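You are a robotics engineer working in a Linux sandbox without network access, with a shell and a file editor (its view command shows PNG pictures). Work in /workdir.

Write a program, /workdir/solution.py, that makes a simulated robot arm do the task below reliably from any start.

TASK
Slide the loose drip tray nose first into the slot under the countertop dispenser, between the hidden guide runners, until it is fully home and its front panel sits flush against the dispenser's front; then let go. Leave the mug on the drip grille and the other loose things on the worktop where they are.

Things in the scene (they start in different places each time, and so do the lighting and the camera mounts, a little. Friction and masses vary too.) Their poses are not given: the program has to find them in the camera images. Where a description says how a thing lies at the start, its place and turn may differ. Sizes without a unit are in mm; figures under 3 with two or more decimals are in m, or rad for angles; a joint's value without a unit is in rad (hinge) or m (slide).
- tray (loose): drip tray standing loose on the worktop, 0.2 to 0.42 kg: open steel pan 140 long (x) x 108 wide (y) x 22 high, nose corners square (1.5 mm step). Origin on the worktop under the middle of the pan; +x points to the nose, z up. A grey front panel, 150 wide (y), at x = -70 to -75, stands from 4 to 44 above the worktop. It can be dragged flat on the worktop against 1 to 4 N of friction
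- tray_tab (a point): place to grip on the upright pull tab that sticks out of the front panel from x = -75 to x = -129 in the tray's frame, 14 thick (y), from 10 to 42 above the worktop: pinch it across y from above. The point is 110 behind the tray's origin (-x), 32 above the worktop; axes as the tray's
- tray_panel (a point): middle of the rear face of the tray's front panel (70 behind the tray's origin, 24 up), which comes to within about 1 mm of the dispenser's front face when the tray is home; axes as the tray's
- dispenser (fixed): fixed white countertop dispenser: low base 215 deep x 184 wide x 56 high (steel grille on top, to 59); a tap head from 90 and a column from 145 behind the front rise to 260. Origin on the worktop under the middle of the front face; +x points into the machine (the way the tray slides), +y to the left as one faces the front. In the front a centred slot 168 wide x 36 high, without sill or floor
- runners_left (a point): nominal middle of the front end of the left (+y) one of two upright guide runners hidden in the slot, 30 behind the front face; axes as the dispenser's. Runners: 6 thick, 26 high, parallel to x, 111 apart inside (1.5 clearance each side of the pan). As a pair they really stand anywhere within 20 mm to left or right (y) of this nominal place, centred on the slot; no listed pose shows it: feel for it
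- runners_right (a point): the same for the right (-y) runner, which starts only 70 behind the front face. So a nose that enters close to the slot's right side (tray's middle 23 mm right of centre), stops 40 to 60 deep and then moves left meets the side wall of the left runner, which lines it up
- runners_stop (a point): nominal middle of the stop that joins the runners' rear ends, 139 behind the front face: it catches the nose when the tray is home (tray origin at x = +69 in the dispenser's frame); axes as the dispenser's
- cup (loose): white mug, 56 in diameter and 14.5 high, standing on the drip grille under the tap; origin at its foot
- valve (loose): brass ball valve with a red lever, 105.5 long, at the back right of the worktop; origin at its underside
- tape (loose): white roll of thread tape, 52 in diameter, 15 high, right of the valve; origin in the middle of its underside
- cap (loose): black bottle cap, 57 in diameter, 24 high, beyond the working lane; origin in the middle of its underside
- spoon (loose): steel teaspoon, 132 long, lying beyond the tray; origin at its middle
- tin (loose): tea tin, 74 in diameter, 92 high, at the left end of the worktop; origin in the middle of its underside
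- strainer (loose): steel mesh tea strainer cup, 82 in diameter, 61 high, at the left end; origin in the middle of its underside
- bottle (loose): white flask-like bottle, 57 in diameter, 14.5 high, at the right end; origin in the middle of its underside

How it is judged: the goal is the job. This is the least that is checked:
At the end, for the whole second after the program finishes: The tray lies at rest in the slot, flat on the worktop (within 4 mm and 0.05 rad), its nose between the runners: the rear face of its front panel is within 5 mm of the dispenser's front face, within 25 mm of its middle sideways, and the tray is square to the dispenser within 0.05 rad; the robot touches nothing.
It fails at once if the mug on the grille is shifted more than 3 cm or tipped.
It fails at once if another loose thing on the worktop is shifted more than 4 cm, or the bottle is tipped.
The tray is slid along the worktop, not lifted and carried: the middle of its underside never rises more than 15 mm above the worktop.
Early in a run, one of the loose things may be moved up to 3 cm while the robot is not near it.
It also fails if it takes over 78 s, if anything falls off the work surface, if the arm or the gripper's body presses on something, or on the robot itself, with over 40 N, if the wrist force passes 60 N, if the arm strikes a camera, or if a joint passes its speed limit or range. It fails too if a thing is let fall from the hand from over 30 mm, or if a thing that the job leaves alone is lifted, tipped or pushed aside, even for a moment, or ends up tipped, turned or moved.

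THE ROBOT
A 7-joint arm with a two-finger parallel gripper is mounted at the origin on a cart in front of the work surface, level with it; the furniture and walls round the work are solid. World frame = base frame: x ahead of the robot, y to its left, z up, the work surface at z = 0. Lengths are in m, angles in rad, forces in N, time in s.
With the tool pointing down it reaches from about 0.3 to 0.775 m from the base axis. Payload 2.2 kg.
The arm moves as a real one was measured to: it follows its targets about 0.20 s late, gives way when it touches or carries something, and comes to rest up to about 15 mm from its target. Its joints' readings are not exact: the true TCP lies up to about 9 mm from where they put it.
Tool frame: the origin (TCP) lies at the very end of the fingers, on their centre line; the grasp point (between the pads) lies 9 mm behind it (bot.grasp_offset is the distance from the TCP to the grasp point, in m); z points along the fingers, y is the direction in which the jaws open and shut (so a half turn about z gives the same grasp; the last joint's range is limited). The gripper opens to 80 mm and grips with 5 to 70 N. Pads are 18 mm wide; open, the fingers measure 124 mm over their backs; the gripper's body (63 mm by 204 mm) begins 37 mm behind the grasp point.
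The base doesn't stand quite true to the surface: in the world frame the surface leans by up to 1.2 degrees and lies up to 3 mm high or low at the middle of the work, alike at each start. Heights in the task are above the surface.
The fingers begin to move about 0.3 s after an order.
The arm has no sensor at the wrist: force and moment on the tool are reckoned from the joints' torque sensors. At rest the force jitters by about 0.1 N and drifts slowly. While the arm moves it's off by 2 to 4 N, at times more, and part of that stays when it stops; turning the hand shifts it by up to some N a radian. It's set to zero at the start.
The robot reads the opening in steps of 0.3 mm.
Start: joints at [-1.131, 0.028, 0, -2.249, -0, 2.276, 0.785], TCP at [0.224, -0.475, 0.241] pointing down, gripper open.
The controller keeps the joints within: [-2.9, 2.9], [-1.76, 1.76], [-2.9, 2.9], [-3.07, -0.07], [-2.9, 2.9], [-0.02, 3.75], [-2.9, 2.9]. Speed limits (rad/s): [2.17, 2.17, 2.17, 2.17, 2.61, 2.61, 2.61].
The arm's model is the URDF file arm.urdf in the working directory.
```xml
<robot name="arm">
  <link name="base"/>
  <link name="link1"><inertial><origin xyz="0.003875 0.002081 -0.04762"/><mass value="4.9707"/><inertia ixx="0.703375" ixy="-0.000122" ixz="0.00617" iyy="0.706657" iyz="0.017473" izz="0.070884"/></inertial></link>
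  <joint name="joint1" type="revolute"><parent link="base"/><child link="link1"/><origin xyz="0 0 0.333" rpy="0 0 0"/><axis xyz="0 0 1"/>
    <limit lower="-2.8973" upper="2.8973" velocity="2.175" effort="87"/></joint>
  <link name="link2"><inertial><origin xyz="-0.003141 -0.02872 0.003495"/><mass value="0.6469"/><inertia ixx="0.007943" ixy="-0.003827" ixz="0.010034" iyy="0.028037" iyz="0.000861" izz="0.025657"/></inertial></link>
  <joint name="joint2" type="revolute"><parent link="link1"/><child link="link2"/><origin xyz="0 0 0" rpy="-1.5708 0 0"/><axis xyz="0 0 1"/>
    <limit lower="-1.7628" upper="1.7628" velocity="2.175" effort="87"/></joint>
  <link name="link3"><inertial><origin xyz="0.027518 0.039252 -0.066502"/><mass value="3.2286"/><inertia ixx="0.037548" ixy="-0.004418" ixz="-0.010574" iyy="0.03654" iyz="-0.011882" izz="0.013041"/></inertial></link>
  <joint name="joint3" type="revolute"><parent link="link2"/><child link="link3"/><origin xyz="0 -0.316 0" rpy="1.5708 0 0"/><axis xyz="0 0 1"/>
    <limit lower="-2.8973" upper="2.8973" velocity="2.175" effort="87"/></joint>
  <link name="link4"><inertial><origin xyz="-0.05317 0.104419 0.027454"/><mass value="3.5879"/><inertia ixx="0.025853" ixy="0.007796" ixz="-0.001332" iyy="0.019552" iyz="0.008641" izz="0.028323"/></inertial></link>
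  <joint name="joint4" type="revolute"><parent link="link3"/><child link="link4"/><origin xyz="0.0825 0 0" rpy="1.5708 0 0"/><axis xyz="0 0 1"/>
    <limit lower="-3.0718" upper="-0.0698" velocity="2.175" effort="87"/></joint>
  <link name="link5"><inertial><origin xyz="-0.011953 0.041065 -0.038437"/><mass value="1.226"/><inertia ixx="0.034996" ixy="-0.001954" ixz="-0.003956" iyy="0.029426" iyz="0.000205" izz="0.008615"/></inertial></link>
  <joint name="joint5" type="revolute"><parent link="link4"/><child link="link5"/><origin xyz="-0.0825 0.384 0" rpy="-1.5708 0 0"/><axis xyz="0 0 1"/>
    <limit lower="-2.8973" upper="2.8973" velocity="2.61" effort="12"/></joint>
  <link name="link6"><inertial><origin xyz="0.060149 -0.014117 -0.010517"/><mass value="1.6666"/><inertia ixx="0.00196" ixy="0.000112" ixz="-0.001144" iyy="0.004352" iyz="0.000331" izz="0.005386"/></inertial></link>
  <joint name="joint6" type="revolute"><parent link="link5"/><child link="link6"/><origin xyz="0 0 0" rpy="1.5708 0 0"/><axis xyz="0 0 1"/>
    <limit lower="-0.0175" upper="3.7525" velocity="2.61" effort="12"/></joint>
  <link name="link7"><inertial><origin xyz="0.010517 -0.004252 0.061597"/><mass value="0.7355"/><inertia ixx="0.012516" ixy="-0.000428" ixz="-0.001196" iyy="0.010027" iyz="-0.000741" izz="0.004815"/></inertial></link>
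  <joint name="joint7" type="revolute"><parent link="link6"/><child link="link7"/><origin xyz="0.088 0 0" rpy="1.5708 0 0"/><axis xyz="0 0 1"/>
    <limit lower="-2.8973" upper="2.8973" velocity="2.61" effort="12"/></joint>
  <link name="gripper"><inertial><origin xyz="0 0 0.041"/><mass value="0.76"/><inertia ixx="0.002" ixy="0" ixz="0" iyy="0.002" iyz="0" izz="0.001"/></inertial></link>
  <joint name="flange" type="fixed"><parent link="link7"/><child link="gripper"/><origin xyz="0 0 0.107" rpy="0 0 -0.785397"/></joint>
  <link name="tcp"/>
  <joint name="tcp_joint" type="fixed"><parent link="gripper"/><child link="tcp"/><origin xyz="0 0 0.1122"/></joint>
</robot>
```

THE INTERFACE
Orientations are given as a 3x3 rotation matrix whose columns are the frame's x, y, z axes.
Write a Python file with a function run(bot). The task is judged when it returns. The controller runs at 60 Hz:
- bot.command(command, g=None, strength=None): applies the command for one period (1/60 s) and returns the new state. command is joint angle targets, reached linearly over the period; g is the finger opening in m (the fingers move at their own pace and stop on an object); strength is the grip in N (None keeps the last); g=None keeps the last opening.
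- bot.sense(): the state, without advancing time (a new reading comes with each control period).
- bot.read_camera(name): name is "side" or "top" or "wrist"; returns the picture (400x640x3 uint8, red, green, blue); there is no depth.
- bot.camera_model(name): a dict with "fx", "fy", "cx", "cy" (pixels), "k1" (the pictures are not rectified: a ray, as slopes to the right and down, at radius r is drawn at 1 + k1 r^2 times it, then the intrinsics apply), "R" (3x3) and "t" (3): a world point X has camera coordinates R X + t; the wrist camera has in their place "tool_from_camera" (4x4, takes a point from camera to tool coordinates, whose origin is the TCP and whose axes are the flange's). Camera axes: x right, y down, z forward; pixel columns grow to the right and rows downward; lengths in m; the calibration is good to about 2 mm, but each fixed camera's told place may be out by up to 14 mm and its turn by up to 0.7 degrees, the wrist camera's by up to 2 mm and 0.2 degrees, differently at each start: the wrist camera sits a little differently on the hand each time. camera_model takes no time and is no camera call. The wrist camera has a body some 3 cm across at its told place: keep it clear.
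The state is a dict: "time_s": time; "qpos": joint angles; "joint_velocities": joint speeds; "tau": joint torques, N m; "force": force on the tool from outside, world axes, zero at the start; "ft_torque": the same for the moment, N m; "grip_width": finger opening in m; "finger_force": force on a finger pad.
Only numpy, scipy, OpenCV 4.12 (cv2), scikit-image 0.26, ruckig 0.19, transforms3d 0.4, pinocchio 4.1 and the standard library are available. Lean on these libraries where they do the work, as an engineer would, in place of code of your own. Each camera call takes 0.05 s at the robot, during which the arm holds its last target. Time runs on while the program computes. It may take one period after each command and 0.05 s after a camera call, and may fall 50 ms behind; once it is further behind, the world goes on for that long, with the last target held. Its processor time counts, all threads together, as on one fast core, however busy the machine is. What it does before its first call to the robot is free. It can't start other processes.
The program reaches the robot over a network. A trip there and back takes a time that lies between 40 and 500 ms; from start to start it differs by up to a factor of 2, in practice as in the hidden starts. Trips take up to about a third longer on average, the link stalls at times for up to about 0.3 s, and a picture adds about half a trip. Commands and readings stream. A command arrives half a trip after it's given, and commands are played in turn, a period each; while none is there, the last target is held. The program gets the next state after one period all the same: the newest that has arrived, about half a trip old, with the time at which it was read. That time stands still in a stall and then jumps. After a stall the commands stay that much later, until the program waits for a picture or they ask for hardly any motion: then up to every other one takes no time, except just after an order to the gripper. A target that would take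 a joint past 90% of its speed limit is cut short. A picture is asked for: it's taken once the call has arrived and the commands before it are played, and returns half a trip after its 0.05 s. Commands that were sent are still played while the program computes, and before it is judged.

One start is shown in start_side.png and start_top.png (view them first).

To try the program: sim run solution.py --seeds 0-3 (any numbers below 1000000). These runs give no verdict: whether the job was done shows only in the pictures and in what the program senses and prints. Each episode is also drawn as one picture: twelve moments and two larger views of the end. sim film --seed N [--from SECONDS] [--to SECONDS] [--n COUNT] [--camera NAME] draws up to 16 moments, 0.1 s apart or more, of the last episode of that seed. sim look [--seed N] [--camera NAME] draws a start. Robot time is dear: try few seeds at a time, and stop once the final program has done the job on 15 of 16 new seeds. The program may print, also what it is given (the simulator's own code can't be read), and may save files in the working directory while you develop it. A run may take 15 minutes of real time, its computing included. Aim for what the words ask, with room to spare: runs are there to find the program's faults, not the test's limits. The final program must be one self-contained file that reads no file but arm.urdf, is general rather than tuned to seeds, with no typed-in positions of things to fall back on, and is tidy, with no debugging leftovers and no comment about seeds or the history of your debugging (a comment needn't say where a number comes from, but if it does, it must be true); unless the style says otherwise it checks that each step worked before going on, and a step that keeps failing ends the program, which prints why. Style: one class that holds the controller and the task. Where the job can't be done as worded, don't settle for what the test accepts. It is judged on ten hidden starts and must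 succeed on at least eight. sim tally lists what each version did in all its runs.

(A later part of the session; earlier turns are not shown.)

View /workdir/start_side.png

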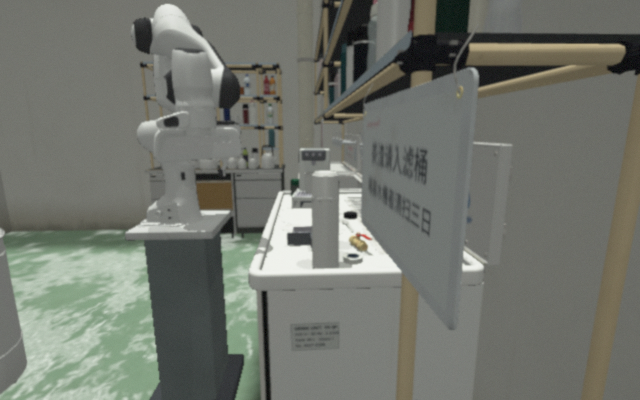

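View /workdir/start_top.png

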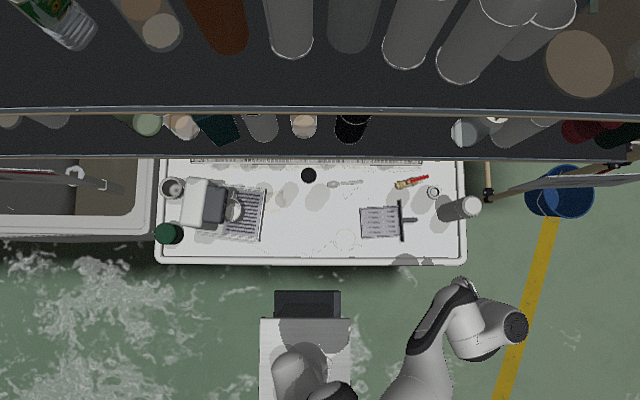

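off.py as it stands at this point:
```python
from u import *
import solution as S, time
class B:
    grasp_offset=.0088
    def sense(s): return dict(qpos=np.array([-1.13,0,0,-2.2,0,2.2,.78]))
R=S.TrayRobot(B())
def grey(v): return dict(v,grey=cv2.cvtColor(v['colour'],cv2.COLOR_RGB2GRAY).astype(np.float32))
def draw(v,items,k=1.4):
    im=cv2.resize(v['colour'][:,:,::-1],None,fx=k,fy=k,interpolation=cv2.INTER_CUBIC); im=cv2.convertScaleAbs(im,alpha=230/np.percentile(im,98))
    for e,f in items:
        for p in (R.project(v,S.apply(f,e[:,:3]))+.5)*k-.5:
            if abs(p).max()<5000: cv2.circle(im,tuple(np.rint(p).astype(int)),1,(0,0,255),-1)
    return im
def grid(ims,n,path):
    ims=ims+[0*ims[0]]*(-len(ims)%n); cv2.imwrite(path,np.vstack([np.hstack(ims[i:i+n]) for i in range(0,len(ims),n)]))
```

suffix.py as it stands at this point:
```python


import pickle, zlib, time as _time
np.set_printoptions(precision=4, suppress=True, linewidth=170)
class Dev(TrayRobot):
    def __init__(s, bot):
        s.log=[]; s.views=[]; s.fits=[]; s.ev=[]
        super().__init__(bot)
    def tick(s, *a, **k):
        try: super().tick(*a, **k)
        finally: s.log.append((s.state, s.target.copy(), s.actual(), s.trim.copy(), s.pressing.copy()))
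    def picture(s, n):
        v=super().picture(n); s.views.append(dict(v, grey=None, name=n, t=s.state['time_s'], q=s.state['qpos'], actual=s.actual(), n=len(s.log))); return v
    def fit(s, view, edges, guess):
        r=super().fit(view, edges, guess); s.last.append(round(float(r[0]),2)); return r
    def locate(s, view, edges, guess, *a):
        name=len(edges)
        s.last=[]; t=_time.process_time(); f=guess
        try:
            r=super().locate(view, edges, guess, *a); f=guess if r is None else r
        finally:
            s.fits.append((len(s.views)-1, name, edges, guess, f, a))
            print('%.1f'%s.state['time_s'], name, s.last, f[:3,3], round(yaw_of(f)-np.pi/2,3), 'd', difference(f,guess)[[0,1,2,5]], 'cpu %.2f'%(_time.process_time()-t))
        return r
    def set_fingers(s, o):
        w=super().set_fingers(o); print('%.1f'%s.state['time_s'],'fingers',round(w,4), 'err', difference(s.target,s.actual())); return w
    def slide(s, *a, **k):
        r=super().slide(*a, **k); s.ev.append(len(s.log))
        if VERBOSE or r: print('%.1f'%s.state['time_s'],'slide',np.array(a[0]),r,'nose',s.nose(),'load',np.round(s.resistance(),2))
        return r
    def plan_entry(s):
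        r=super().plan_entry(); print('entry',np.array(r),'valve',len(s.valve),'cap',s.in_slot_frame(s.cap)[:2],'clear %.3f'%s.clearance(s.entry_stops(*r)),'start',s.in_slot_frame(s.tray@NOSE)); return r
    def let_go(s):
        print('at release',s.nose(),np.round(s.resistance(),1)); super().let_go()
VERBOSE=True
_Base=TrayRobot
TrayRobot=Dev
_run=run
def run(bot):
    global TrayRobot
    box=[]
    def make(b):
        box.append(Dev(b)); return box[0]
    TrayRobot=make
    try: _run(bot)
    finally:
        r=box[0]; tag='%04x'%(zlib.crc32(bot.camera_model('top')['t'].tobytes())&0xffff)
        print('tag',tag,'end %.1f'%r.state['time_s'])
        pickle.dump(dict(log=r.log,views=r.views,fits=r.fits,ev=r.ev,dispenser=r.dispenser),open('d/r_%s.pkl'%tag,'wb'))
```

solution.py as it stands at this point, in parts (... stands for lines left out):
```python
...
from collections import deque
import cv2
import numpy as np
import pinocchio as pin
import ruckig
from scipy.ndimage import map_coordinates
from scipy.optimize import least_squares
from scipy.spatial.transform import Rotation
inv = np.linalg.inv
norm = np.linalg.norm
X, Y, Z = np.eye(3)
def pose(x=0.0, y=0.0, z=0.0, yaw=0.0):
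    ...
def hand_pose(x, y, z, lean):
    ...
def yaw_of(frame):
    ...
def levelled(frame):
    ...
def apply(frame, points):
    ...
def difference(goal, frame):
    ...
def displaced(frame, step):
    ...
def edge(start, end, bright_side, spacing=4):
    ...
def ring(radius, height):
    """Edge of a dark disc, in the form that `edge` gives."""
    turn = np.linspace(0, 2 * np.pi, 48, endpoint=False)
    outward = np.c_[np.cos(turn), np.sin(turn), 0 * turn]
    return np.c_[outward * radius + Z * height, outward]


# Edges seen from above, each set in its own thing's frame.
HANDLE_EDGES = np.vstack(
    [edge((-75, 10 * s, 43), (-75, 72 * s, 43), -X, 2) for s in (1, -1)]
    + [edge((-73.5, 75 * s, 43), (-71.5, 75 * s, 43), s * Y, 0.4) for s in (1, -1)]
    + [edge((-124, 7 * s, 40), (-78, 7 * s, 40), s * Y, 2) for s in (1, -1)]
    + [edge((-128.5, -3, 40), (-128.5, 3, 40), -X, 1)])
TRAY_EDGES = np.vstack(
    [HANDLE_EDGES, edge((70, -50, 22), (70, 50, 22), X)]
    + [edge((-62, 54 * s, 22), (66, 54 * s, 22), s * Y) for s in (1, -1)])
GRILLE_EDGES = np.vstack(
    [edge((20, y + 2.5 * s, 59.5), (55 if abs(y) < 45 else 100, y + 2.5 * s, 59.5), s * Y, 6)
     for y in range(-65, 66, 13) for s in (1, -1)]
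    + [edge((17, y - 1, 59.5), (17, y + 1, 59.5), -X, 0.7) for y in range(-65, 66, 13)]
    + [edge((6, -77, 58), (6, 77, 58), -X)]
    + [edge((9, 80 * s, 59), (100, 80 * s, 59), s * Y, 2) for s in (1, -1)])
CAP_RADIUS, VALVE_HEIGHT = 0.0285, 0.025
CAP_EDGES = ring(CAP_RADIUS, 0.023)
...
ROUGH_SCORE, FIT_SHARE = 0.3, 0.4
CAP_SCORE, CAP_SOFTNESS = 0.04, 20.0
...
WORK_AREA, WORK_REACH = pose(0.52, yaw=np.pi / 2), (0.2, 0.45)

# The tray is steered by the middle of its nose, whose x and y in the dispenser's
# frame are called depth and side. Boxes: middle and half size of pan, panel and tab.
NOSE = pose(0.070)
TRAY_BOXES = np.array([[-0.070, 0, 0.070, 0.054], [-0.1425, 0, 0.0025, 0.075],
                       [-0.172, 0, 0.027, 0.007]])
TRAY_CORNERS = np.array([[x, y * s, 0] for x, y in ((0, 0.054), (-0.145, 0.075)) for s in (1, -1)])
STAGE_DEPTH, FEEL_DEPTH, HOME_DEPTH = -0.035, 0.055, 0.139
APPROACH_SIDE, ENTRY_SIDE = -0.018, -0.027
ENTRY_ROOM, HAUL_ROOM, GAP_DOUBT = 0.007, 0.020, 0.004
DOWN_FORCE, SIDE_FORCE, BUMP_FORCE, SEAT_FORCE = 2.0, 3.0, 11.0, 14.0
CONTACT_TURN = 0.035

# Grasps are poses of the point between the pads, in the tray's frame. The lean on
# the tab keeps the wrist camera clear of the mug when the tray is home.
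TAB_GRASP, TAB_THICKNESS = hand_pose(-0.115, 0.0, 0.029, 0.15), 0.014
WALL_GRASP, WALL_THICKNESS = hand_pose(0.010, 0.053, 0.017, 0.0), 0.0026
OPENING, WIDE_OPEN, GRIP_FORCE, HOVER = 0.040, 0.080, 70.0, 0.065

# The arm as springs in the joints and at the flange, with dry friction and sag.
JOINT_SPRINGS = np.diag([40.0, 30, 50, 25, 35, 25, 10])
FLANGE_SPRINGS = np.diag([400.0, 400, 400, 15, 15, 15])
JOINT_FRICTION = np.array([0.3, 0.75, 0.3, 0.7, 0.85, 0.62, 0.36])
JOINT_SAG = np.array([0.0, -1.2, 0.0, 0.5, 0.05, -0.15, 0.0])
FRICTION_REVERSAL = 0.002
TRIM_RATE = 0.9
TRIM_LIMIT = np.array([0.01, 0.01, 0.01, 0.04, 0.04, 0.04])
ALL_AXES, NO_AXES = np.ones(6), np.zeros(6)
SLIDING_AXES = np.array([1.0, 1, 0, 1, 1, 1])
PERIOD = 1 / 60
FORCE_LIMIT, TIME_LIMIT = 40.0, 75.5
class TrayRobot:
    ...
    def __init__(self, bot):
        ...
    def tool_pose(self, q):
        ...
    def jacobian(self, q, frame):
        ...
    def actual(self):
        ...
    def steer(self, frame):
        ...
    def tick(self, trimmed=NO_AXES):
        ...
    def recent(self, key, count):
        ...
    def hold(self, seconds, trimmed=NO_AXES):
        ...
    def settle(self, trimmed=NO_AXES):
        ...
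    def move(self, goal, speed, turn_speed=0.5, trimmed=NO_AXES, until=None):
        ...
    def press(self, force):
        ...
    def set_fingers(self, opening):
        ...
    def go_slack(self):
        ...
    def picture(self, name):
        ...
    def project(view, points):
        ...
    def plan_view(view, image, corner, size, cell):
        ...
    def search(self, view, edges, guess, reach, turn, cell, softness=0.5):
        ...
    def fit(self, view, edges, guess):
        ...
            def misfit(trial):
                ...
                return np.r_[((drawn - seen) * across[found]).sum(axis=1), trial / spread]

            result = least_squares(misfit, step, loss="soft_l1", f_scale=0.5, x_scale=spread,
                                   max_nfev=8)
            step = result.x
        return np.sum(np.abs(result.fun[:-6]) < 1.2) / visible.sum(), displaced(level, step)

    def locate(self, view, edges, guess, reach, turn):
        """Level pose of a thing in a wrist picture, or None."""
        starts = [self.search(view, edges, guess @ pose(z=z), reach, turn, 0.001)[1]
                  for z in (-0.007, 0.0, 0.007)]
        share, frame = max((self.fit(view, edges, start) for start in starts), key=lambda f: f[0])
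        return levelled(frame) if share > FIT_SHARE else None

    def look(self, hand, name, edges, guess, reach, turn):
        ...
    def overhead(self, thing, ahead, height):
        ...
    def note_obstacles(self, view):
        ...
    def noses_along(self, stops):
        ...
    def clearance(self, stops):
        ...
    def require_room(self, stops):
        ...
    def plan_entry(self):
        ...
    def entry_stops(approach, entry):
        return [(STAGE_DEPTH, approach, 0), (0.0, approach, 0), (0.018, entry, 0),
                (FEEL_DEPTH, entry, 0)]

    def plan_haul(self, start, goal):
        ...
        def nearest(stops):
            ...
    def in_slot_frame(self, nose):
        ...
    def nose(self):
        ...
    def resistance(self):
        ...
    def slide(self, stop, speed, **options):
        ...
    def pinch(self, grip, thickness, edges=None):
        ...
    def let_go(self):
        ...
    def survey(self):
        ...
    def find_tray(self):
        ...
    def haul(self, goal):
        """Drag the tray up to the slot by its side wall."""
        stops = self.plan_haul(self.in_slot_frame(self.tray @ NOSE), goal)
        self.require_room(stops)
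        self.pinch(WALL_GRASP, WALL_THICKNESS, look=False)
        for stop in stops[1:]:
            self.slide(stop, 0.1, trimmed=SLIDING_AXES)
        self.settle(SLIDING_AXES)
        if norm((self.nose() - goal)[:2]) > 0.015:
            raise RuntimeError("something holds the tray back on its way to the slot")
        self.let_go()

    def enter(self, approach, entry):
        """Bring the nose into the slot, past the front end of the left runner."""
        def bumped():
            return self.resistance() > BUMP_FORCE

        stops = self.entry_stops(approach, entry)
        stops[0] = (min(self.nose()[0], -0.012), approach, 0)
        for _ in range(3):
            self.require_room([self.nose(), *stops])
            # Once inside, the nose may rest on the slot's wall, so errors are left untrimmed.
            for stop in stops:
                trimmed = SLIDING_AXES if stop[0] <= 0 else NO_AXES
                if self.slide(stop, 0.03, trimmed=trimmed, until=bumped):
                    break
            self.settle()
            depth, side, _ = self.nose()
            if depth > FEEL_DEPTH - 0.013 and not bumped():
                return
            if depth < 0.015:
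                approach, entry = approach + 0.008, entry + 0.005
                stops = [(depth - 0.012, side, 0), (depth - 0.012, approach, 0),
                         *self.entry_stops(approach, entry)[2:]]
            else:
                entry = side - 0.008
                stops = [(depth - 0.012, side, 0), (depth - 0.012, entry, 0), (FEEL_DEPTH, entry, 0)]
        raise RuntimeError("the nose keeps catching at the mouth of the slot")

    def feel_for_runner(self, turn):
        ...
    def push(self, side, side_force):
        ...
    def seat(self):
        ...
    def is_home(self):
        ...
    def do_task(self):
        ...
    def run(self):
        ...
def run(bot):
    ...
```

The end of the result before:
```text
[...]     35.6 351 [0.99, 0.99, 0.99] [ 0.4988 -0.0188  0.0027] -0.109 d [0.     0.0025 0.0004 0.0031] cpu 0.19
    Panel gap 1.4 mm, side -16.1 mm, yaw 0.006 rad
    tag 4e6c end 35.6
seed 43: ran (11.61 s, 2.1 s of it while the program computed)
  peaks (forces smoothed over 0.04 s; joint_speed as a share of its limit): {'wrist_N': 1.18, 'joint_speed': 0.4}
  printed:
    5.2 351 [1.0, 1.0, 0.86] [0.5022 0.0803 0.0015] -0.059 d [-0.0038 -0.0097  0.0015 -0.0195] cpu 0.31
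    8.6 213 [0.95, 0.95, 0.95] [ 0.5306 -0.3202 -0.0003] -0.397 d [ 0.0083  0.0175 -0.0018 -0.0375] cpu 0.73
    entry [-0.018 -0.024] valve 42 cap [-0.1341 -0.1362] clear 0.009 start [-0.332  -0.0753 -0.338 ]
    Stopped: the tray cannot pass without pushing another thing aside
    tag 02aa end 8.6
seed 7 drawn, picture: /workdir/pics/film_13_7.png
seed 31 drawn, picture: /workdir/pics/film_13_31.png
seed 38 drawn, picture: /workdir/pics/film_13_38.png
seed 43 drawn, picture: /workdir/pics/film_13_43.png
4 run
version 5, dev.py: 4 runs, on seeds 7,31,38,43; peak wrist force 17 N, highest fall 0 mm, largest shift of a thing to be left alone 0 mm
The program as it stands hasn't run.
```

```bash
cd /workdir && sed -i 's/WALL_THICKNESS, look=False)/WALL_THICKNESS)/; s/hand_pose(0.010, 0.053, 0.017, 0.0)/hand_pose(0.010, 0.053, 0.019, 0.0)/' solution.py && cat solution.py suffix.py > dev.py && sim run dev.py --seeds 7,31; sim tally | tail -2; python3 - <<'E'
from off import *
ims=[]
for t in ['87f3','54ca','02aa']:
    o=pickle.load(open('d/r_%s.pkl'%t,'rb'))
    ims+=[draw(v,[(f[2],f[4]) for f in o['fits'] if f[0]==i],1) for i,v in enumerate(o['views']) if i in(1,2)]
grid(ims,2,'m0.png')
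E
```

View /workdir/m0.png

```text
seed 7: ran (50.03 s, 2.43 s of it while the program computed)
  peaks (forces smoothed over 0.04 s; joint_speed as a share of its limit): {'wrist_N': 18.14, 'joint_speed': 0.4}
  printed:
    4.9 351 [1.0, 1.0, 0.84] [0.5274 0.0443 0.0014] -0.209 d [ 0.0034 -0.0057  0.0014 -0.0092] cpu 0.50
    7.7 213 [0.97, 0.93, 0.93] [ 0.4601 -0.1651  0.0006] 0.212 d [-0.0193 -0.0175 -0.0008  0.0121] cpu 0.74
    entry [0.009 0.009] valve 4 cap [-0.0628 -0.0941] clear 0.007 start [-0.155   0.0509  0.4213]
    14.0 fingers 0.0024 err [-0.0017  0.0005 -0.0017  0.0015  0.0023 -0.0009]
    15.2 slide [-0.125   0.0504  0.3159] False nose [-0.1445  0.0481  0.3759] load 3.43
    16.8 slide [-0.035  0.009  0.   ] False nose [-0.0501  0.0199  0.0655] load 2.02
    at release [-0.0341  0.0097  0.0006] 1.1
    19.8 fingers 0.0401 err [-0.0007  0.0001 -0.0002  0.0001  0.0008  0.0012]
    23.1 213 [0.6, 0.84, 0.84] [ 0.4972 -0.0505  0.0028] -0.212 d [ 0.0008  0.005   0.0014 -0.0035] cpu 0.30
    27.4 fingers 0.0137 err [-0.0016  0.0005 -0.0015  0.0004  0.0019 -0.0013]
    28.1 slide [-0.029  0.009  0.   ] False nose [-0.0292  0.0081 -0.0006] load 1.02
    29.7 slide [0.    0.009 0.   ] False nose [-0.0071  0.0062  0.0013] load 1.75
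    30.9 slide [0.018 0.009 0.   ] False nose [0.011  0.0071 0.0003] load 1.04
    32.7 slide [0.055 0.009 0.   ] False nose [0.0482 0.0074 0.0004] load 1.09
    36.2 slide [0.055 0.065 0.   ] True nose [ 0.0525  0.0194 -0.0354] load 1.19
    37.1 slide [0.055  0.0194 0.    ] False nose [ 0.0538  0.0183 -0.0286] load 2.29
    41.9 slide [0.179  0.0194 0.    ] True nose [0.1454 0.0182 0.0027] load 14.03
    at release [0.1454 0.0186 0.0043] 19.9
    45.2 fingers 0.0401 err [ 0.0025  0.0003 -0.0011  0.0011  0.002  -0.012 ]
    48.2 124 [0.9, 0.9, 0.9] [0.5258 0.117  0.0023] -0.201 d [ 0.0006 -0.0049  0.0024  0.0035] cpu 0.18
    48.2 351 [1.0, 1.0, 0.99] [0.5278 0.0464 0.0028] -0.208 d [0.0004 0.0021 0.0014 0.0014] cpu 0.23
    Panel gap 1.3 mm, side 16.9 mm, yaw 0.006 rad
    tag 87f3 end 48.2
seed 31: ran (35.77 s, 2.0 s of it while the program computed)
  peaks (forces smoothed over 0.04 s; joint_speed as a share of its limit): {'wrist_N': 17.72, 'joint_speed': 0.44}
  printed:
    4.8 351 [0.89, 0.91, 0.9] [ 0.5041 -0.061   0.0003] -0.151 d [-0.0099 -0.009   0.0003  0.0093] cpu 0.32
    7.7 213 [0.63, 0.62, 0.95] [ 0.4995 -0.3305  0.0004] -0.354 d [-0.0186 -0.0055  0.0001  0.006 ] cpu 1.00
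    entry [-0.018 -0.027] valve 47 cap [ 0.0734 -0.1436] clear 0.037 start [-0.1985 -0.05   -0.2033]
    13.8 fingers 0.0027 err [-0.0028  0.0009 -0.0023  0.0035  0.0053 -0.0006]
    16.0 slide [-0.0759 -0.016  -0.0508] False nose [-0.0937 -0.0212 -0.0741] load 2.71
    17.0 slide [-0.035 -0.018  0.   ] False nose [-0.0536 -0.0168 -0.0228] load 2.56
    at release [-0.0393 -0.0175 -0.0063] 2.3
    19.6 fingers 0.0401 err [ 0.0004  0.0018 -0.      0.0002  0.0006  0.0035]
    22.8 213 [0.58, 0.59, 0.81] [ 0.5056 -0.1664  0.0042] -0.162 d [ 0.001   0.0051  0.005  -0.0052] cpu 0.32
    27.0 fingers 0.0137 err [-0.001   0.0007 -0.0015  0.0007  0.002  -0.0008]
    27.8 slide [-0.0341 -0.018   0.    ] False nose [-0.0342 -0.019  -0.0089] load 0.83
    29.5 slide [ 0.    -0.018  0.   ] False nose [-0.0069 -0.0212 -0.0001] load 2.65
    30.7 slide [ 0.018 -0.027  0.   ] False nose [ 0.0035 -0.0239 -0.0047] load 6.88
    31.8 slide [ 0.055 -0.027  0.   ] True nose [ 0.0041 -0.0259 -0.0122] load 11.24
    32.6 slide [-0.0065 -0.0256  0.    ] True nose [ 0.0055 -0.0256 -0.0215] load 17.24
    33.1 slide [-0.0065 -0.0256  0.    ] True nose [ 0.0055 -0.0256 -0.0216] load 17.58
    Stopped: the nose keeps catching at the mouth of the slot
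    tag 54ca end 33.5
seed 7 drawn, picture: /workdir/pics/film_15_7.png
seed 31 drawn, picture: /workdir/pics/film_15_31.png
2 run
version 6, dev.py: 2 runs, on seeds 7,31; peak wrist force 18 N, highest fall 0 mm, largest shift of a thing to be left alone 0 mm
The program as it stands hasn't run.
```

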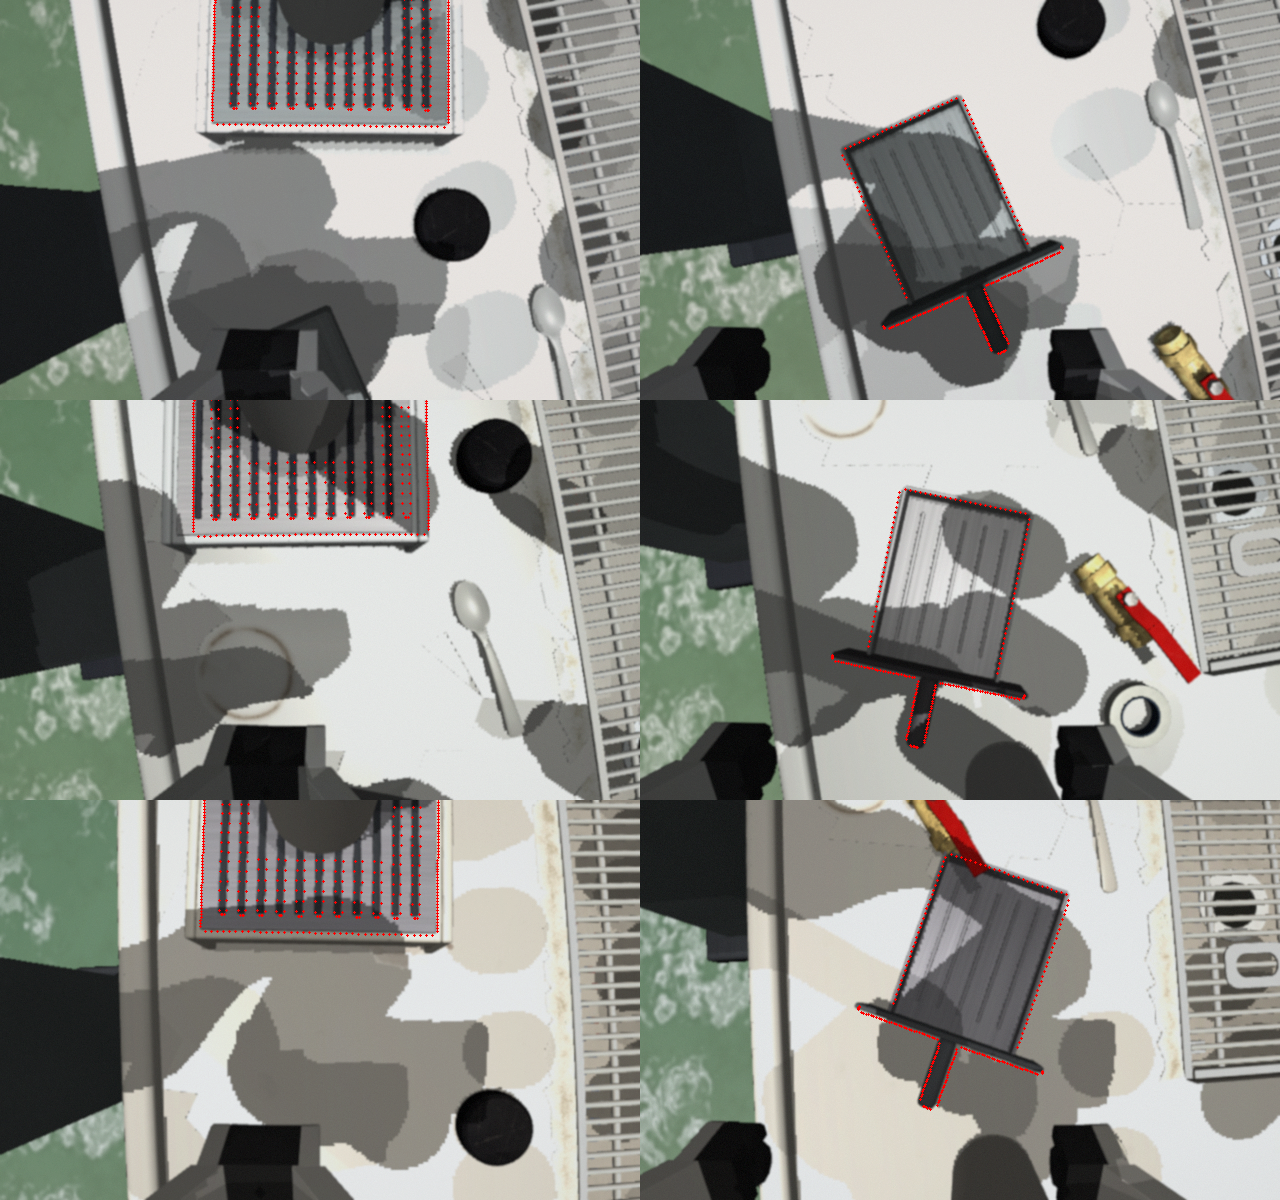

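```bash
cd /workdir && python3 - <<'E'
s=open('solution.py').read()
def rep(a,b):
    global s
    assert s.count(a)==1,(a,s.count(a)); s=s.replace(a,b)
def between(a,b,new):
    global s
    i=s.index(a); j=s.index(b,i); s=s[:i]+new+s[j:]
rep('''        return levelled(frame) if share > FIT_SHARE else None
''','''        if edges is GRILLE_EDGES:
            share, frame = self.fit(view, edges, self.centre_on_bars(view, frame))
        return levelled(frame) if share > FIT_SHARE else None
''')
rep('''    def locate(self''','''    def centre_on_bars(self, view, grille):
        """The grille's edges also fit whole bars aside: shift the fit so that it covers all bars."""
        spare = 3
        sides = np.arange(-len(BARS) - 2 * spare, len(BARS) + 2 * spare + 1) * BAR_PITCH / 2
        points = [(x, y, BAR_TOP) for y in sides for x in range(21, 50, 2)]
        pixels = self.project(view, apply(grille, np.array(points) / 1000))
        shade = np.log(map_coordinates(view["grey"], pixels.T[::-1], order=1, mode="nearest") + 5)
        shade = shade.reshape(len(sides), -1)
        darkness = np.median(np.minimum(shade[:-1:2], shade[2::2]) - shade[1::2], axis=1)
        covered = np.convolve(np.clip(darkness, 0, 0.3), np.ones(len(BARS)), "valid")
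        return grille @ pose(y=(np.argmax(covered) - spare) * BAR_PITCH / 1000)

    def locate(self''')
between('GRILLE_EDGES = ','    + [edge((6, -77','''BAR_PITCH, BAR_TOP = 13, 59.5
BARS = np.arange(-5, 6) * BAR_PITCH
GRILLE_EDGES = np.vstack(
    [edge((20, y + 2.5 * s, BAR_TOP), (55 if abs(y) < 45 else 100, y + 2.5 * s, BAR_TOP), s * Y, 6)
     for y in BARS for s in (1, -1)]
    + [edge((17, y - 1, BAR_TOP), (17, y + 1, BAR_TOP), -X, 0.7) for y in BARS]
''')
rep("# Edges seen from above, each set in its own thing's frame.","# Edges seen from above, each set in its own thing's frame. The mug hides the rear\n# part of the grille's middle bars.")
between("            if depth < 0.015:","        raise RuntimeError(\"the nose keeps",'''            back = depth - 0.012
            self.slide((back, side, 0), 0.05)
            if depth < 0.015:
                approach, entry = approach + 0.009, entry + 0.005
                stops = [(back, approach, 0), *self.entry_stops(approach, entry)[1:]]
            else:
                entry = side - 0.008
                stops = [(back, entry, 0), (FEEL_DEPTH, entry, 0)]
            self.settle()
''')
rep('''        """Bring the nose into the slot, past the front end of the left runner."""''','''        """Bring the nose into the slot, past the front end of the left runner.

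        If it catches on the slot's right edge, try further left; if on the runner, further right.
        """''')
rep("the nose keeps catching at the mouth of the slot","the nose keeps catching on its way into the slot")
rep('''[(STAGE_DEPTH, approach, 0), (0.0, approach, 0), (0.018, entry, 0),''','''[(STAGE_DEPTH, approach, 0), (MOUTH_DEPTH, approach, 0), (0.022, entry, 0),''')
rep("stop[0] <= 0 else","stop[0] <= MOUTH_DEPTH else")
rep("STAGE_DEPTH, FEEL_DEPTH, HOME_DEPTH = -0.035, 0.055","STAGE_DEPTH, MOUTH_DEPTH, FEEL_DEPTH, HOME_DEPTH = -0.035, 0.006, 0.055")
rep("if depth < 0.015:","if depth < 0.018:")
open('solution.py','w').write(s)
E
cat > regress.py <<'E'
from off import *
import glob
oc=np.convolve;last=[]
def cv(a,b,m):
    r=oc(a,b,m);last.append(np.sort(r)[-1]-np.sort(r)[-2]);return r
S.np.convolve=cv
for p in sorted(glob.glob('d/r_*.pkl')):
    o=pickle.load(open(p,'rb'))
    for i,name,e,g,f,a in o['fits']:
        if len(e)>340:
            v=grey(o['views'][i]);r=R.locate(v,S.GRILLE_EDGES,g,*a);m=last[-1]
            back=[round((np.linalg.inv(r)@R.centre_on_bars(v,r@S.pose(y=.013*k)))[1,3],3) for k in(-3,-2,-1,1,2,3)]
            print(p,i,(np.linalg.inv(f)@r)[:3,3],'margin %.2f'%m,'share %.2f'%R.fit(v,S.GRILLE_EDGES,r)[0],np.abs(back).max())
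E
python3 regress.py
```

```text
d/r_02aa.pkl 1 [-0.0001  0.      0.0001] margin 0.30 share 1.00 0.0
d/r_4803.pkl 1 [-0. -0.  0.] margin 0.26 share 0.97 0.0
d/r_4803.pkl 8 [-0.  0.  0.] margin 0.30 share 0.98 0.0
d/r_4e6c.pkl 1 [-0. -0.  0.] margin 0.30 share 0.99 0.0
d/r_4e6c.pkl 4 [-0.0002 -0.0001  0.0001] margin 0.30 share 0.99 0.0
d/r_54ca.pkl 1 [-0.0014  0.0106  0.0023] margin 0.29 share 0.98 0.0
d/r_63b9.pkl 1 [-0.  0.  0.] margin 0.29 share 1.00 0.0
d/r_63b9.pkl 4 [ 0. -0. -0.] margin 0.29 share 1.00 0.0
d/r_6606.pkl 1 [-0.0001  0.      0.0001] margin 0.30 share 1.00 0.0
d/r_6606.pkl 4 [-0.  0.  0.] margin 0.30 share 1.00 0.0
d/r_87f3.pkl 1 [-0.0001 -0.      0.0001] margin 0.29 share 1.00 0.0
d/r_87f3.pkl 4 [-0. -0.  0.] margin 0.30 share 1.00 0.0
d/r_9914.pkl 1 [-0.0001 -0.      0.0001] margin 0.29 share 0.99 0.0
d/r_9914.pkl 4 [-0.  0.  0.] margin 0.29 share 0.98 0.0
d/r_ae7e.pkl 1 [0. 0. 0.] margin 0.29 share 1.00 0.0
d/r_ae7e.pkl 4 [0. 0. 0.] margin 0.30 share 1.00 0.0
```

```bash
cd /workdir && cat > faults.py <<'E'

_Dev=Dev
class Dev(_Dev):
    def __init__(s,b):
        super().__init__(b); s.tag='%04x'%(zlib.crc32(b.camera_model('top')['t'].tobytes())&0xffff); s.done=set()
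    def once(s,tag,k):
        if s.tag==tag and k not in s.done: s.done.add(k); print('FAULT',k); return True
    def plan_entry(s):
        if s.once('54ca','dispenser 13 mm off'): s.dispenser=s.dispenser@pose(y=-.013)
        if s.once('4e6c','entry too far left'): return (-.008,-.008)
        return super().plan_entry()
    def feel_for_runner(s,t):
        if s.once('ae7e','false contact'): return s.nose()[1]-.004
        return super().feel_for_runner(t)
    def push(s,side,f):
        if s.once('4e6c','short push'):
            s.press(f*s.dispenser[:3,1]-2*Z); s.slide((.139,side,0),.03); s.settle(); return True
        return super().push(side,f)
E
cat solution.py suffix.py faults.py > dev.py && sim run dev.py --seeds 4,31,38; sim tally | tail -2
```

```text
seed 4: ran (58.71 s, 1.97 s of it while the program computed)
  peaks (forces smoothed over 0.04 s; joint_speed as a share of its limit): {'wrist_N': 22.23, 'joint_speed': 0.46}
  printed:
    4.7 351 [1.0, 1.0, 0.88, 1.0] [0.4974 0.1057 0.0012] -0.245 d [ 0.0294 -0.0123  0.0012  0.0355] cpu 0.49
    7.9 213 [0.97, 0.98, 0.97] [ 0.4923 -0.2683 -0.0023] -0.102 d [ 0.0009 -0.022  -0.0034  0.0181] cpu 0.94
    entry [-0.018 -0.027] valve 29 cap [-0.1264 -0.1748] clear 0.044 start [-0.2948 -0.0757  0.1427]
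    13.9 fingers 0.0027 err [-0.0023  0.0015 -0.0026  0.0028  0.0045 -0.0003]
    15.4 slide [-0.2299 -0.0512  0.107 ] False nose [-0.253  -0.0641  0.1145] load 3.84
    18.0 slide [-0.035 -0.018  0.   ] False nose [-0.0609 -0.0204  0.0169] load 3.82
    at release [-0.0368 -0.0156  0.0025] 4.9
    20.8 fingers 0.0401 err [ 0.0003  0.      0.0004 -0.0003 -0.0007 -0.0006]
    24.0 213 [0.59, 0.84, 0.84] [0.4885 0.0038 0.0011] -0.245 d [ 0.0017  0.0055  0.0033 -0.0033] cpu 0.20
    28.1 fingers 0.0137 err [-0.0016  0.0004 -0.0016  0.0004  0.0019 -0.0019]
    29.0 slide [-0.031 -0.018  0.   ] False nose [-0.0312 -0.0174  0.0024] load 0.9
    30.9 slide [ 0.006 -0.018  0.   ] False nose [-0.0017 -0.0187 -0.0013] load 0.79
    32.0 slide [ 0.022 -0.027  0.   ] False nose [ 0.0157 -0.0237  0.001 ] load 3.78
    33.7 slide [ 0.055 -0.027  0.   ] False nose [ 0.0472 -0.0276  0.0003] load 3.57
    FAULT false contact
    36.8 slide [ 0.179  -0.0317  0.    ] True nose [ 0.0735 -0.0201  0.0182] load 14.17
    39.6 slide [ 0.055  -0.0203  0.    ] False nose [ 0.0704 -0.0233  0.0044] load -1.3
    44.3 slide [0.055 0.065 0.   ] True nose [ 0.0509  0.0026 -0.0504] load 0.88
    45.4 slide [0.055  0.0026 0.    ] False nose [ 0.052   0.0008 -0.0387] load 4.08
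    50.3 slide [0.179  0.0026 0.    ] True nose [0.1447 0.0009 0.0098] load 14.25
    at release [0.1446 0.0008 0.0088] 19.0
    53.6 fingers 0.0401 err [ 0.0001  0.0004 -0.0019  0.0004  0.0062 -0.0102]
    56.9 124 [0.98, 0.98, 0.98] [0.5179 0.1736 0.0002] -0.233 d [ 0.0026 -0.0045  0.0021  0.0032] cpu 0.23
    56.9 351 [1.0, 1.0, 1.0, 1.0] [0.498  0.1078 0.0013] -0.243 d [0.0005 0.0021 0.0002 0.0015] cpu 0.28
    Panel gap 1.4 mm, side -2.8 mm, yaw 0.010 rad
    tag ae7e end 56.9
seed 31: ran (57.89 s, 2.12 s of it while the program computed)
  peaks (forces smoothed over 0.04 s; joint_speed as a share of its limit): {'wrist_N': 17.51, 'joint_speed': 0.44}
  printed:
    4.8 351 [0.89, 0.92, 0.9, 0.99] [ 0.4934 -0.0608  0.0026] -0.154 d [-0.0206 -0.0088  0.0026  0.0061] cpu 0.38
    7.6 213 [0.67, 0.92, 0.92] [ 0.4992 -0.3305  0.0001] -0.354 d [-0.0082 -0.0056 -0.0026  0.0057] cpu 0.95
    FAULT dispenser 13 mm off
    entry [-0.018 -0.027] valve 52 cap [ 0.0742 -0.1394] clear 0.033 start [-0.1969 -0.048  -0.2004]
    13.7 fingers 0.0027 err [-0.0025  0.0013 -0.0023  0.0039  0.0048  0.0005]
    15.9 slide [-0.0755 -0.0155 -0.0501] False nose [-0.0938 -0.0202 -0.0732] load 2.63
    16.9 slide [-0.035 -0.018  0.   ] False nose [-0.0519 -0.0164 -0.0206] load 2.62
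    at release [-0.039  -0.0172 -0.006 ] 1.8
    19.4 fingers 0.0401 err [0.0002 0.0022 0.     0.0006 0.0018 0.004 ]
    22.7 213 [0.59, 0.59, 0.74] [ 0.5071 -0.1693  0.0035] -0.167 d [ 0.001   0.0038  0.0041 -0.0066] cpu 0.21
    26.7 fingers 0.0137 err [-0.0012  0.0008 -0.0015  0.0007  0.0022 -0.0007]
    27.5 slide [-0.0351 -0.018   0.    ] False nose [-0.0352 -0.0191 -0.0103] load -0.56
    29.4 slide [ 0.006 -0.018  0.   ] False nose [-0.0004 -0.0202  0.0007] load 2.29
    30.6 slide [ 0.022 -0.027  0.   ] False nose [ 0.0048 -0.0217 -0.0076] load 8.1
    31.6 slide [ 0.055 -0.027  0.   ] True nose [ 0.0051 -0.0244 -0.0132] load 11.12
    34.0 slide [-0.0057 -0.0247  0.    ] False nose [ 0.0024 -0.0233 -0.0002] load -2.71
    35.6 slide [-0.0057 -0.009   0.    ] False nose [-0.0067 -0.0176 -0.0024] load -1.84
    36.6 slide [ 0.006 -0.009  0.   ] False nose [-0.0036 -0.0108 -0.0018] load 2.08
    37.9 slide [ 0.022 -0.022  0.   ] False nose [ 0.0184 -0.015   0.0062] load 0.21
    39.5 slide [ 0.055 -0.022  0.   ] False nose [ 0.047  -0.0149  0.0167] load 2.04
    44.1 slide [0.055 0.065 0.   ] True nose [ 0.0531  0.0011 -0.0351] load 0.09
    45.1 slide [0.055  0.0011 0.    ] False nose [ 0.0533  0.0001 -0.0358] load -1.0
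    50.1 slide [0.179  0.0011 0.    ] True nose [ 0.1458 -0.0013  0.0071] load 14.07
    at release [ 0.1458 -0.0015  0.0062] 16.2
    53.1 fingers 0.0401 err [ 0.0003  0.0002 -0.0009 -0.0024  0.0022 -0.0065]
    56.1 124 [0.98, 0.98, 0.98] [0.5204 0.0074 0.0022] -0.148 d [ 0.0006 -0.0044  0.0013 -0.0001] cpu 0.25
    56.1 351 [0.83, 0.82, 0.82, 0.99] [ 0.4938 -0.0585  0.0032] -0.151 d [-0.0124  0.0043  0.0005  0.0029] cpu 0.31
    Panel gap 0.9 mm, side -16.1 mm, yaw 0.003 rad
    tag 54ca end 56.1
seed 38: ran (59.22 s, 2.18 s of it while the program computed)
  peaks (forces smoothed over 0.04 s; joint_speed as a share of its limit): {'wrist_N': 22.83, 'joint_speed': 0.42}
  printed:
    4.5 351 [0.81, 1.0, 0.79, 1.0] [ 0.4987 -0.0213  0.0023] -0.111 d [-0.0173 -0.0193  0.0023  0.0086] cpu 0.50
    6.6 213 [0.92, 0.82, 0.82] [ 0.5178 -0.1295 -0.0015] -0.028 d [ 0.035  -0.0202 -0.0038  0.0122] cpu 1.00
    FAULT entry too far left
    9.7 213 [0.68, 0.65, 0.88] [ 0.5213 -0.1215  0.0041] -0.026 d [0.0035 0.0079 0.0056 0.002 ] cpu 0.22
    13.9 fingers 0.0137 err [-0.0013  0.0005 -0.0015  0.0004  0.0018 -0.0009]
    15.4 slide [-0.0273 -0.008   0.    ] False nose [-0.027  -0.0187  0.0191] load -1.49
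    17.1 slide [ 0.006 -0.008  0.   ] False nose [-0.003  -0.0086  0.0059] load 0.68
    18.2 slide [ 0.022 -0.008  0.   ] False nose [ 0.0108 -0.0079  0.0024] load 2.63
    19.9 slide [ 0.055 -0.008  0.   ] False nose [ 0.0362 -0.0085  0.0038] load 9.1
    21.5 slide [ 0.0243 -0.0086  0.    ] False nose [ 0.0338 -0.0065  0.0046] load -1.39
    22.9 slide [ 0.0243 -0.0166  0.    ] False nose [ 0.0248 -0.0067  0.0089] load -2.0
    24.5 slide [ 0.055  -0.0166  0.    ] False nose [ 0.0379 -0.0161  0.0049] load 5.96
    26.1 slide [ 0.026  -0.0163  0.    ] False nose [ 0.0346 -0.0146  0.0043] load -2.31
    27.4 slide [ 0.026  -0.0243  0.    ] False nose [ 0.0267 -0.0148  0.0089] load -2.07
    29.0 slide [ 0.055  -0.0243  0.    ] False nose [ 0.0476 -0.0237  0.0032] load 1.95
    32.4 slide [0.055 0.065 0.   ] True nose [ 0.0517 -0.0138 -0.035 ] load 0.59
    33.4 slide [ 0.055  -0.0138  0.    ] False nose [ 0.0525 -0.0136 -0.0226] load 0.11
    FAULT short push
    37.1 slide [ 0.139  -0.0138  0.    ] False nose [ 0.1312 -0.0139  0.0102] load 1.16
    at release [ 0.1348 -0.0139  0.0106] 1.9
    39.5 fingers 0.0401 err [ 0.0013 -0.0009 -0.0006 -0.0032 -0.0045 -0.0052]
    42.6 124 [0.96, 0.96, 0.96] [0.5213 0.0385 0.0051] -0.108 d [ 0.0008 -0.003   0.0028 -0.0068] cpu 0.19
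    42.6 351 [1.0, 1.0, 0.77, 1.0] [ 0.4988 -0.0188  0.0028] -0.109 d [0.0001 0.0025 0.0004 0.0024] cpu 0.20
    Panel gap 10.6 mm, side -16.0 mm, yaw 0.001 rad
    44.8 124 [0.84, 0.84, 0.9] [0.5246 0.0444 0.013 ] -0.111 d [ 0.0034  0.006   0.0078 -0.0034] cpu 0.26
    48.8 fingers 0.0134 err [-0.0012  0.0002 -0.0016 -0.0002  0.001  -0.0007]
    51.3 slide [ 0.179 -0.02   0.   ] True nose [ 0.1463 -0.0211  0.0001] load 14.02
    at release [ 0.1463 -0.0213 -0.0009] 16.7
    54.5 fingers 0.0401 err [ 0.003  -0.0005 -0.0002  0.0005 -0.0004 -0.0147]
    57.4 124 [0.96, 0.96, 0.96] [0.525  0.0477 0.0047] -0.094 d [-0.0032 -0.0071 -0.0066  0.0156] cpu 0.24
    57.4 351 [0.99, 0.99, 0.99, 0.99] [ 0.499  -0.0186  0.0028] -0.109 d [0.0002 0.0001 0.     0.0002] cpu 0.30
    Panel gap 1.3 mm, side -17.6 mm, yaw 0.015 rad
    tag 4e6c end 57.4
seed 4 drawn, picture: /workdir/pics/film_18_4.png
seed 31 drawn, picture: /workdir/pics/film_18_31.png
seed 38 drawn, picture: /workdir/pics/film_18_38.png
3 run
version 7, dev.py: 3 runs, on seeds 4,31,38; peak wrist force 23 N, highest fall 0 mm, largest shift of a thing to be left alone 0 mm
The program as it stands hasn't run.
```

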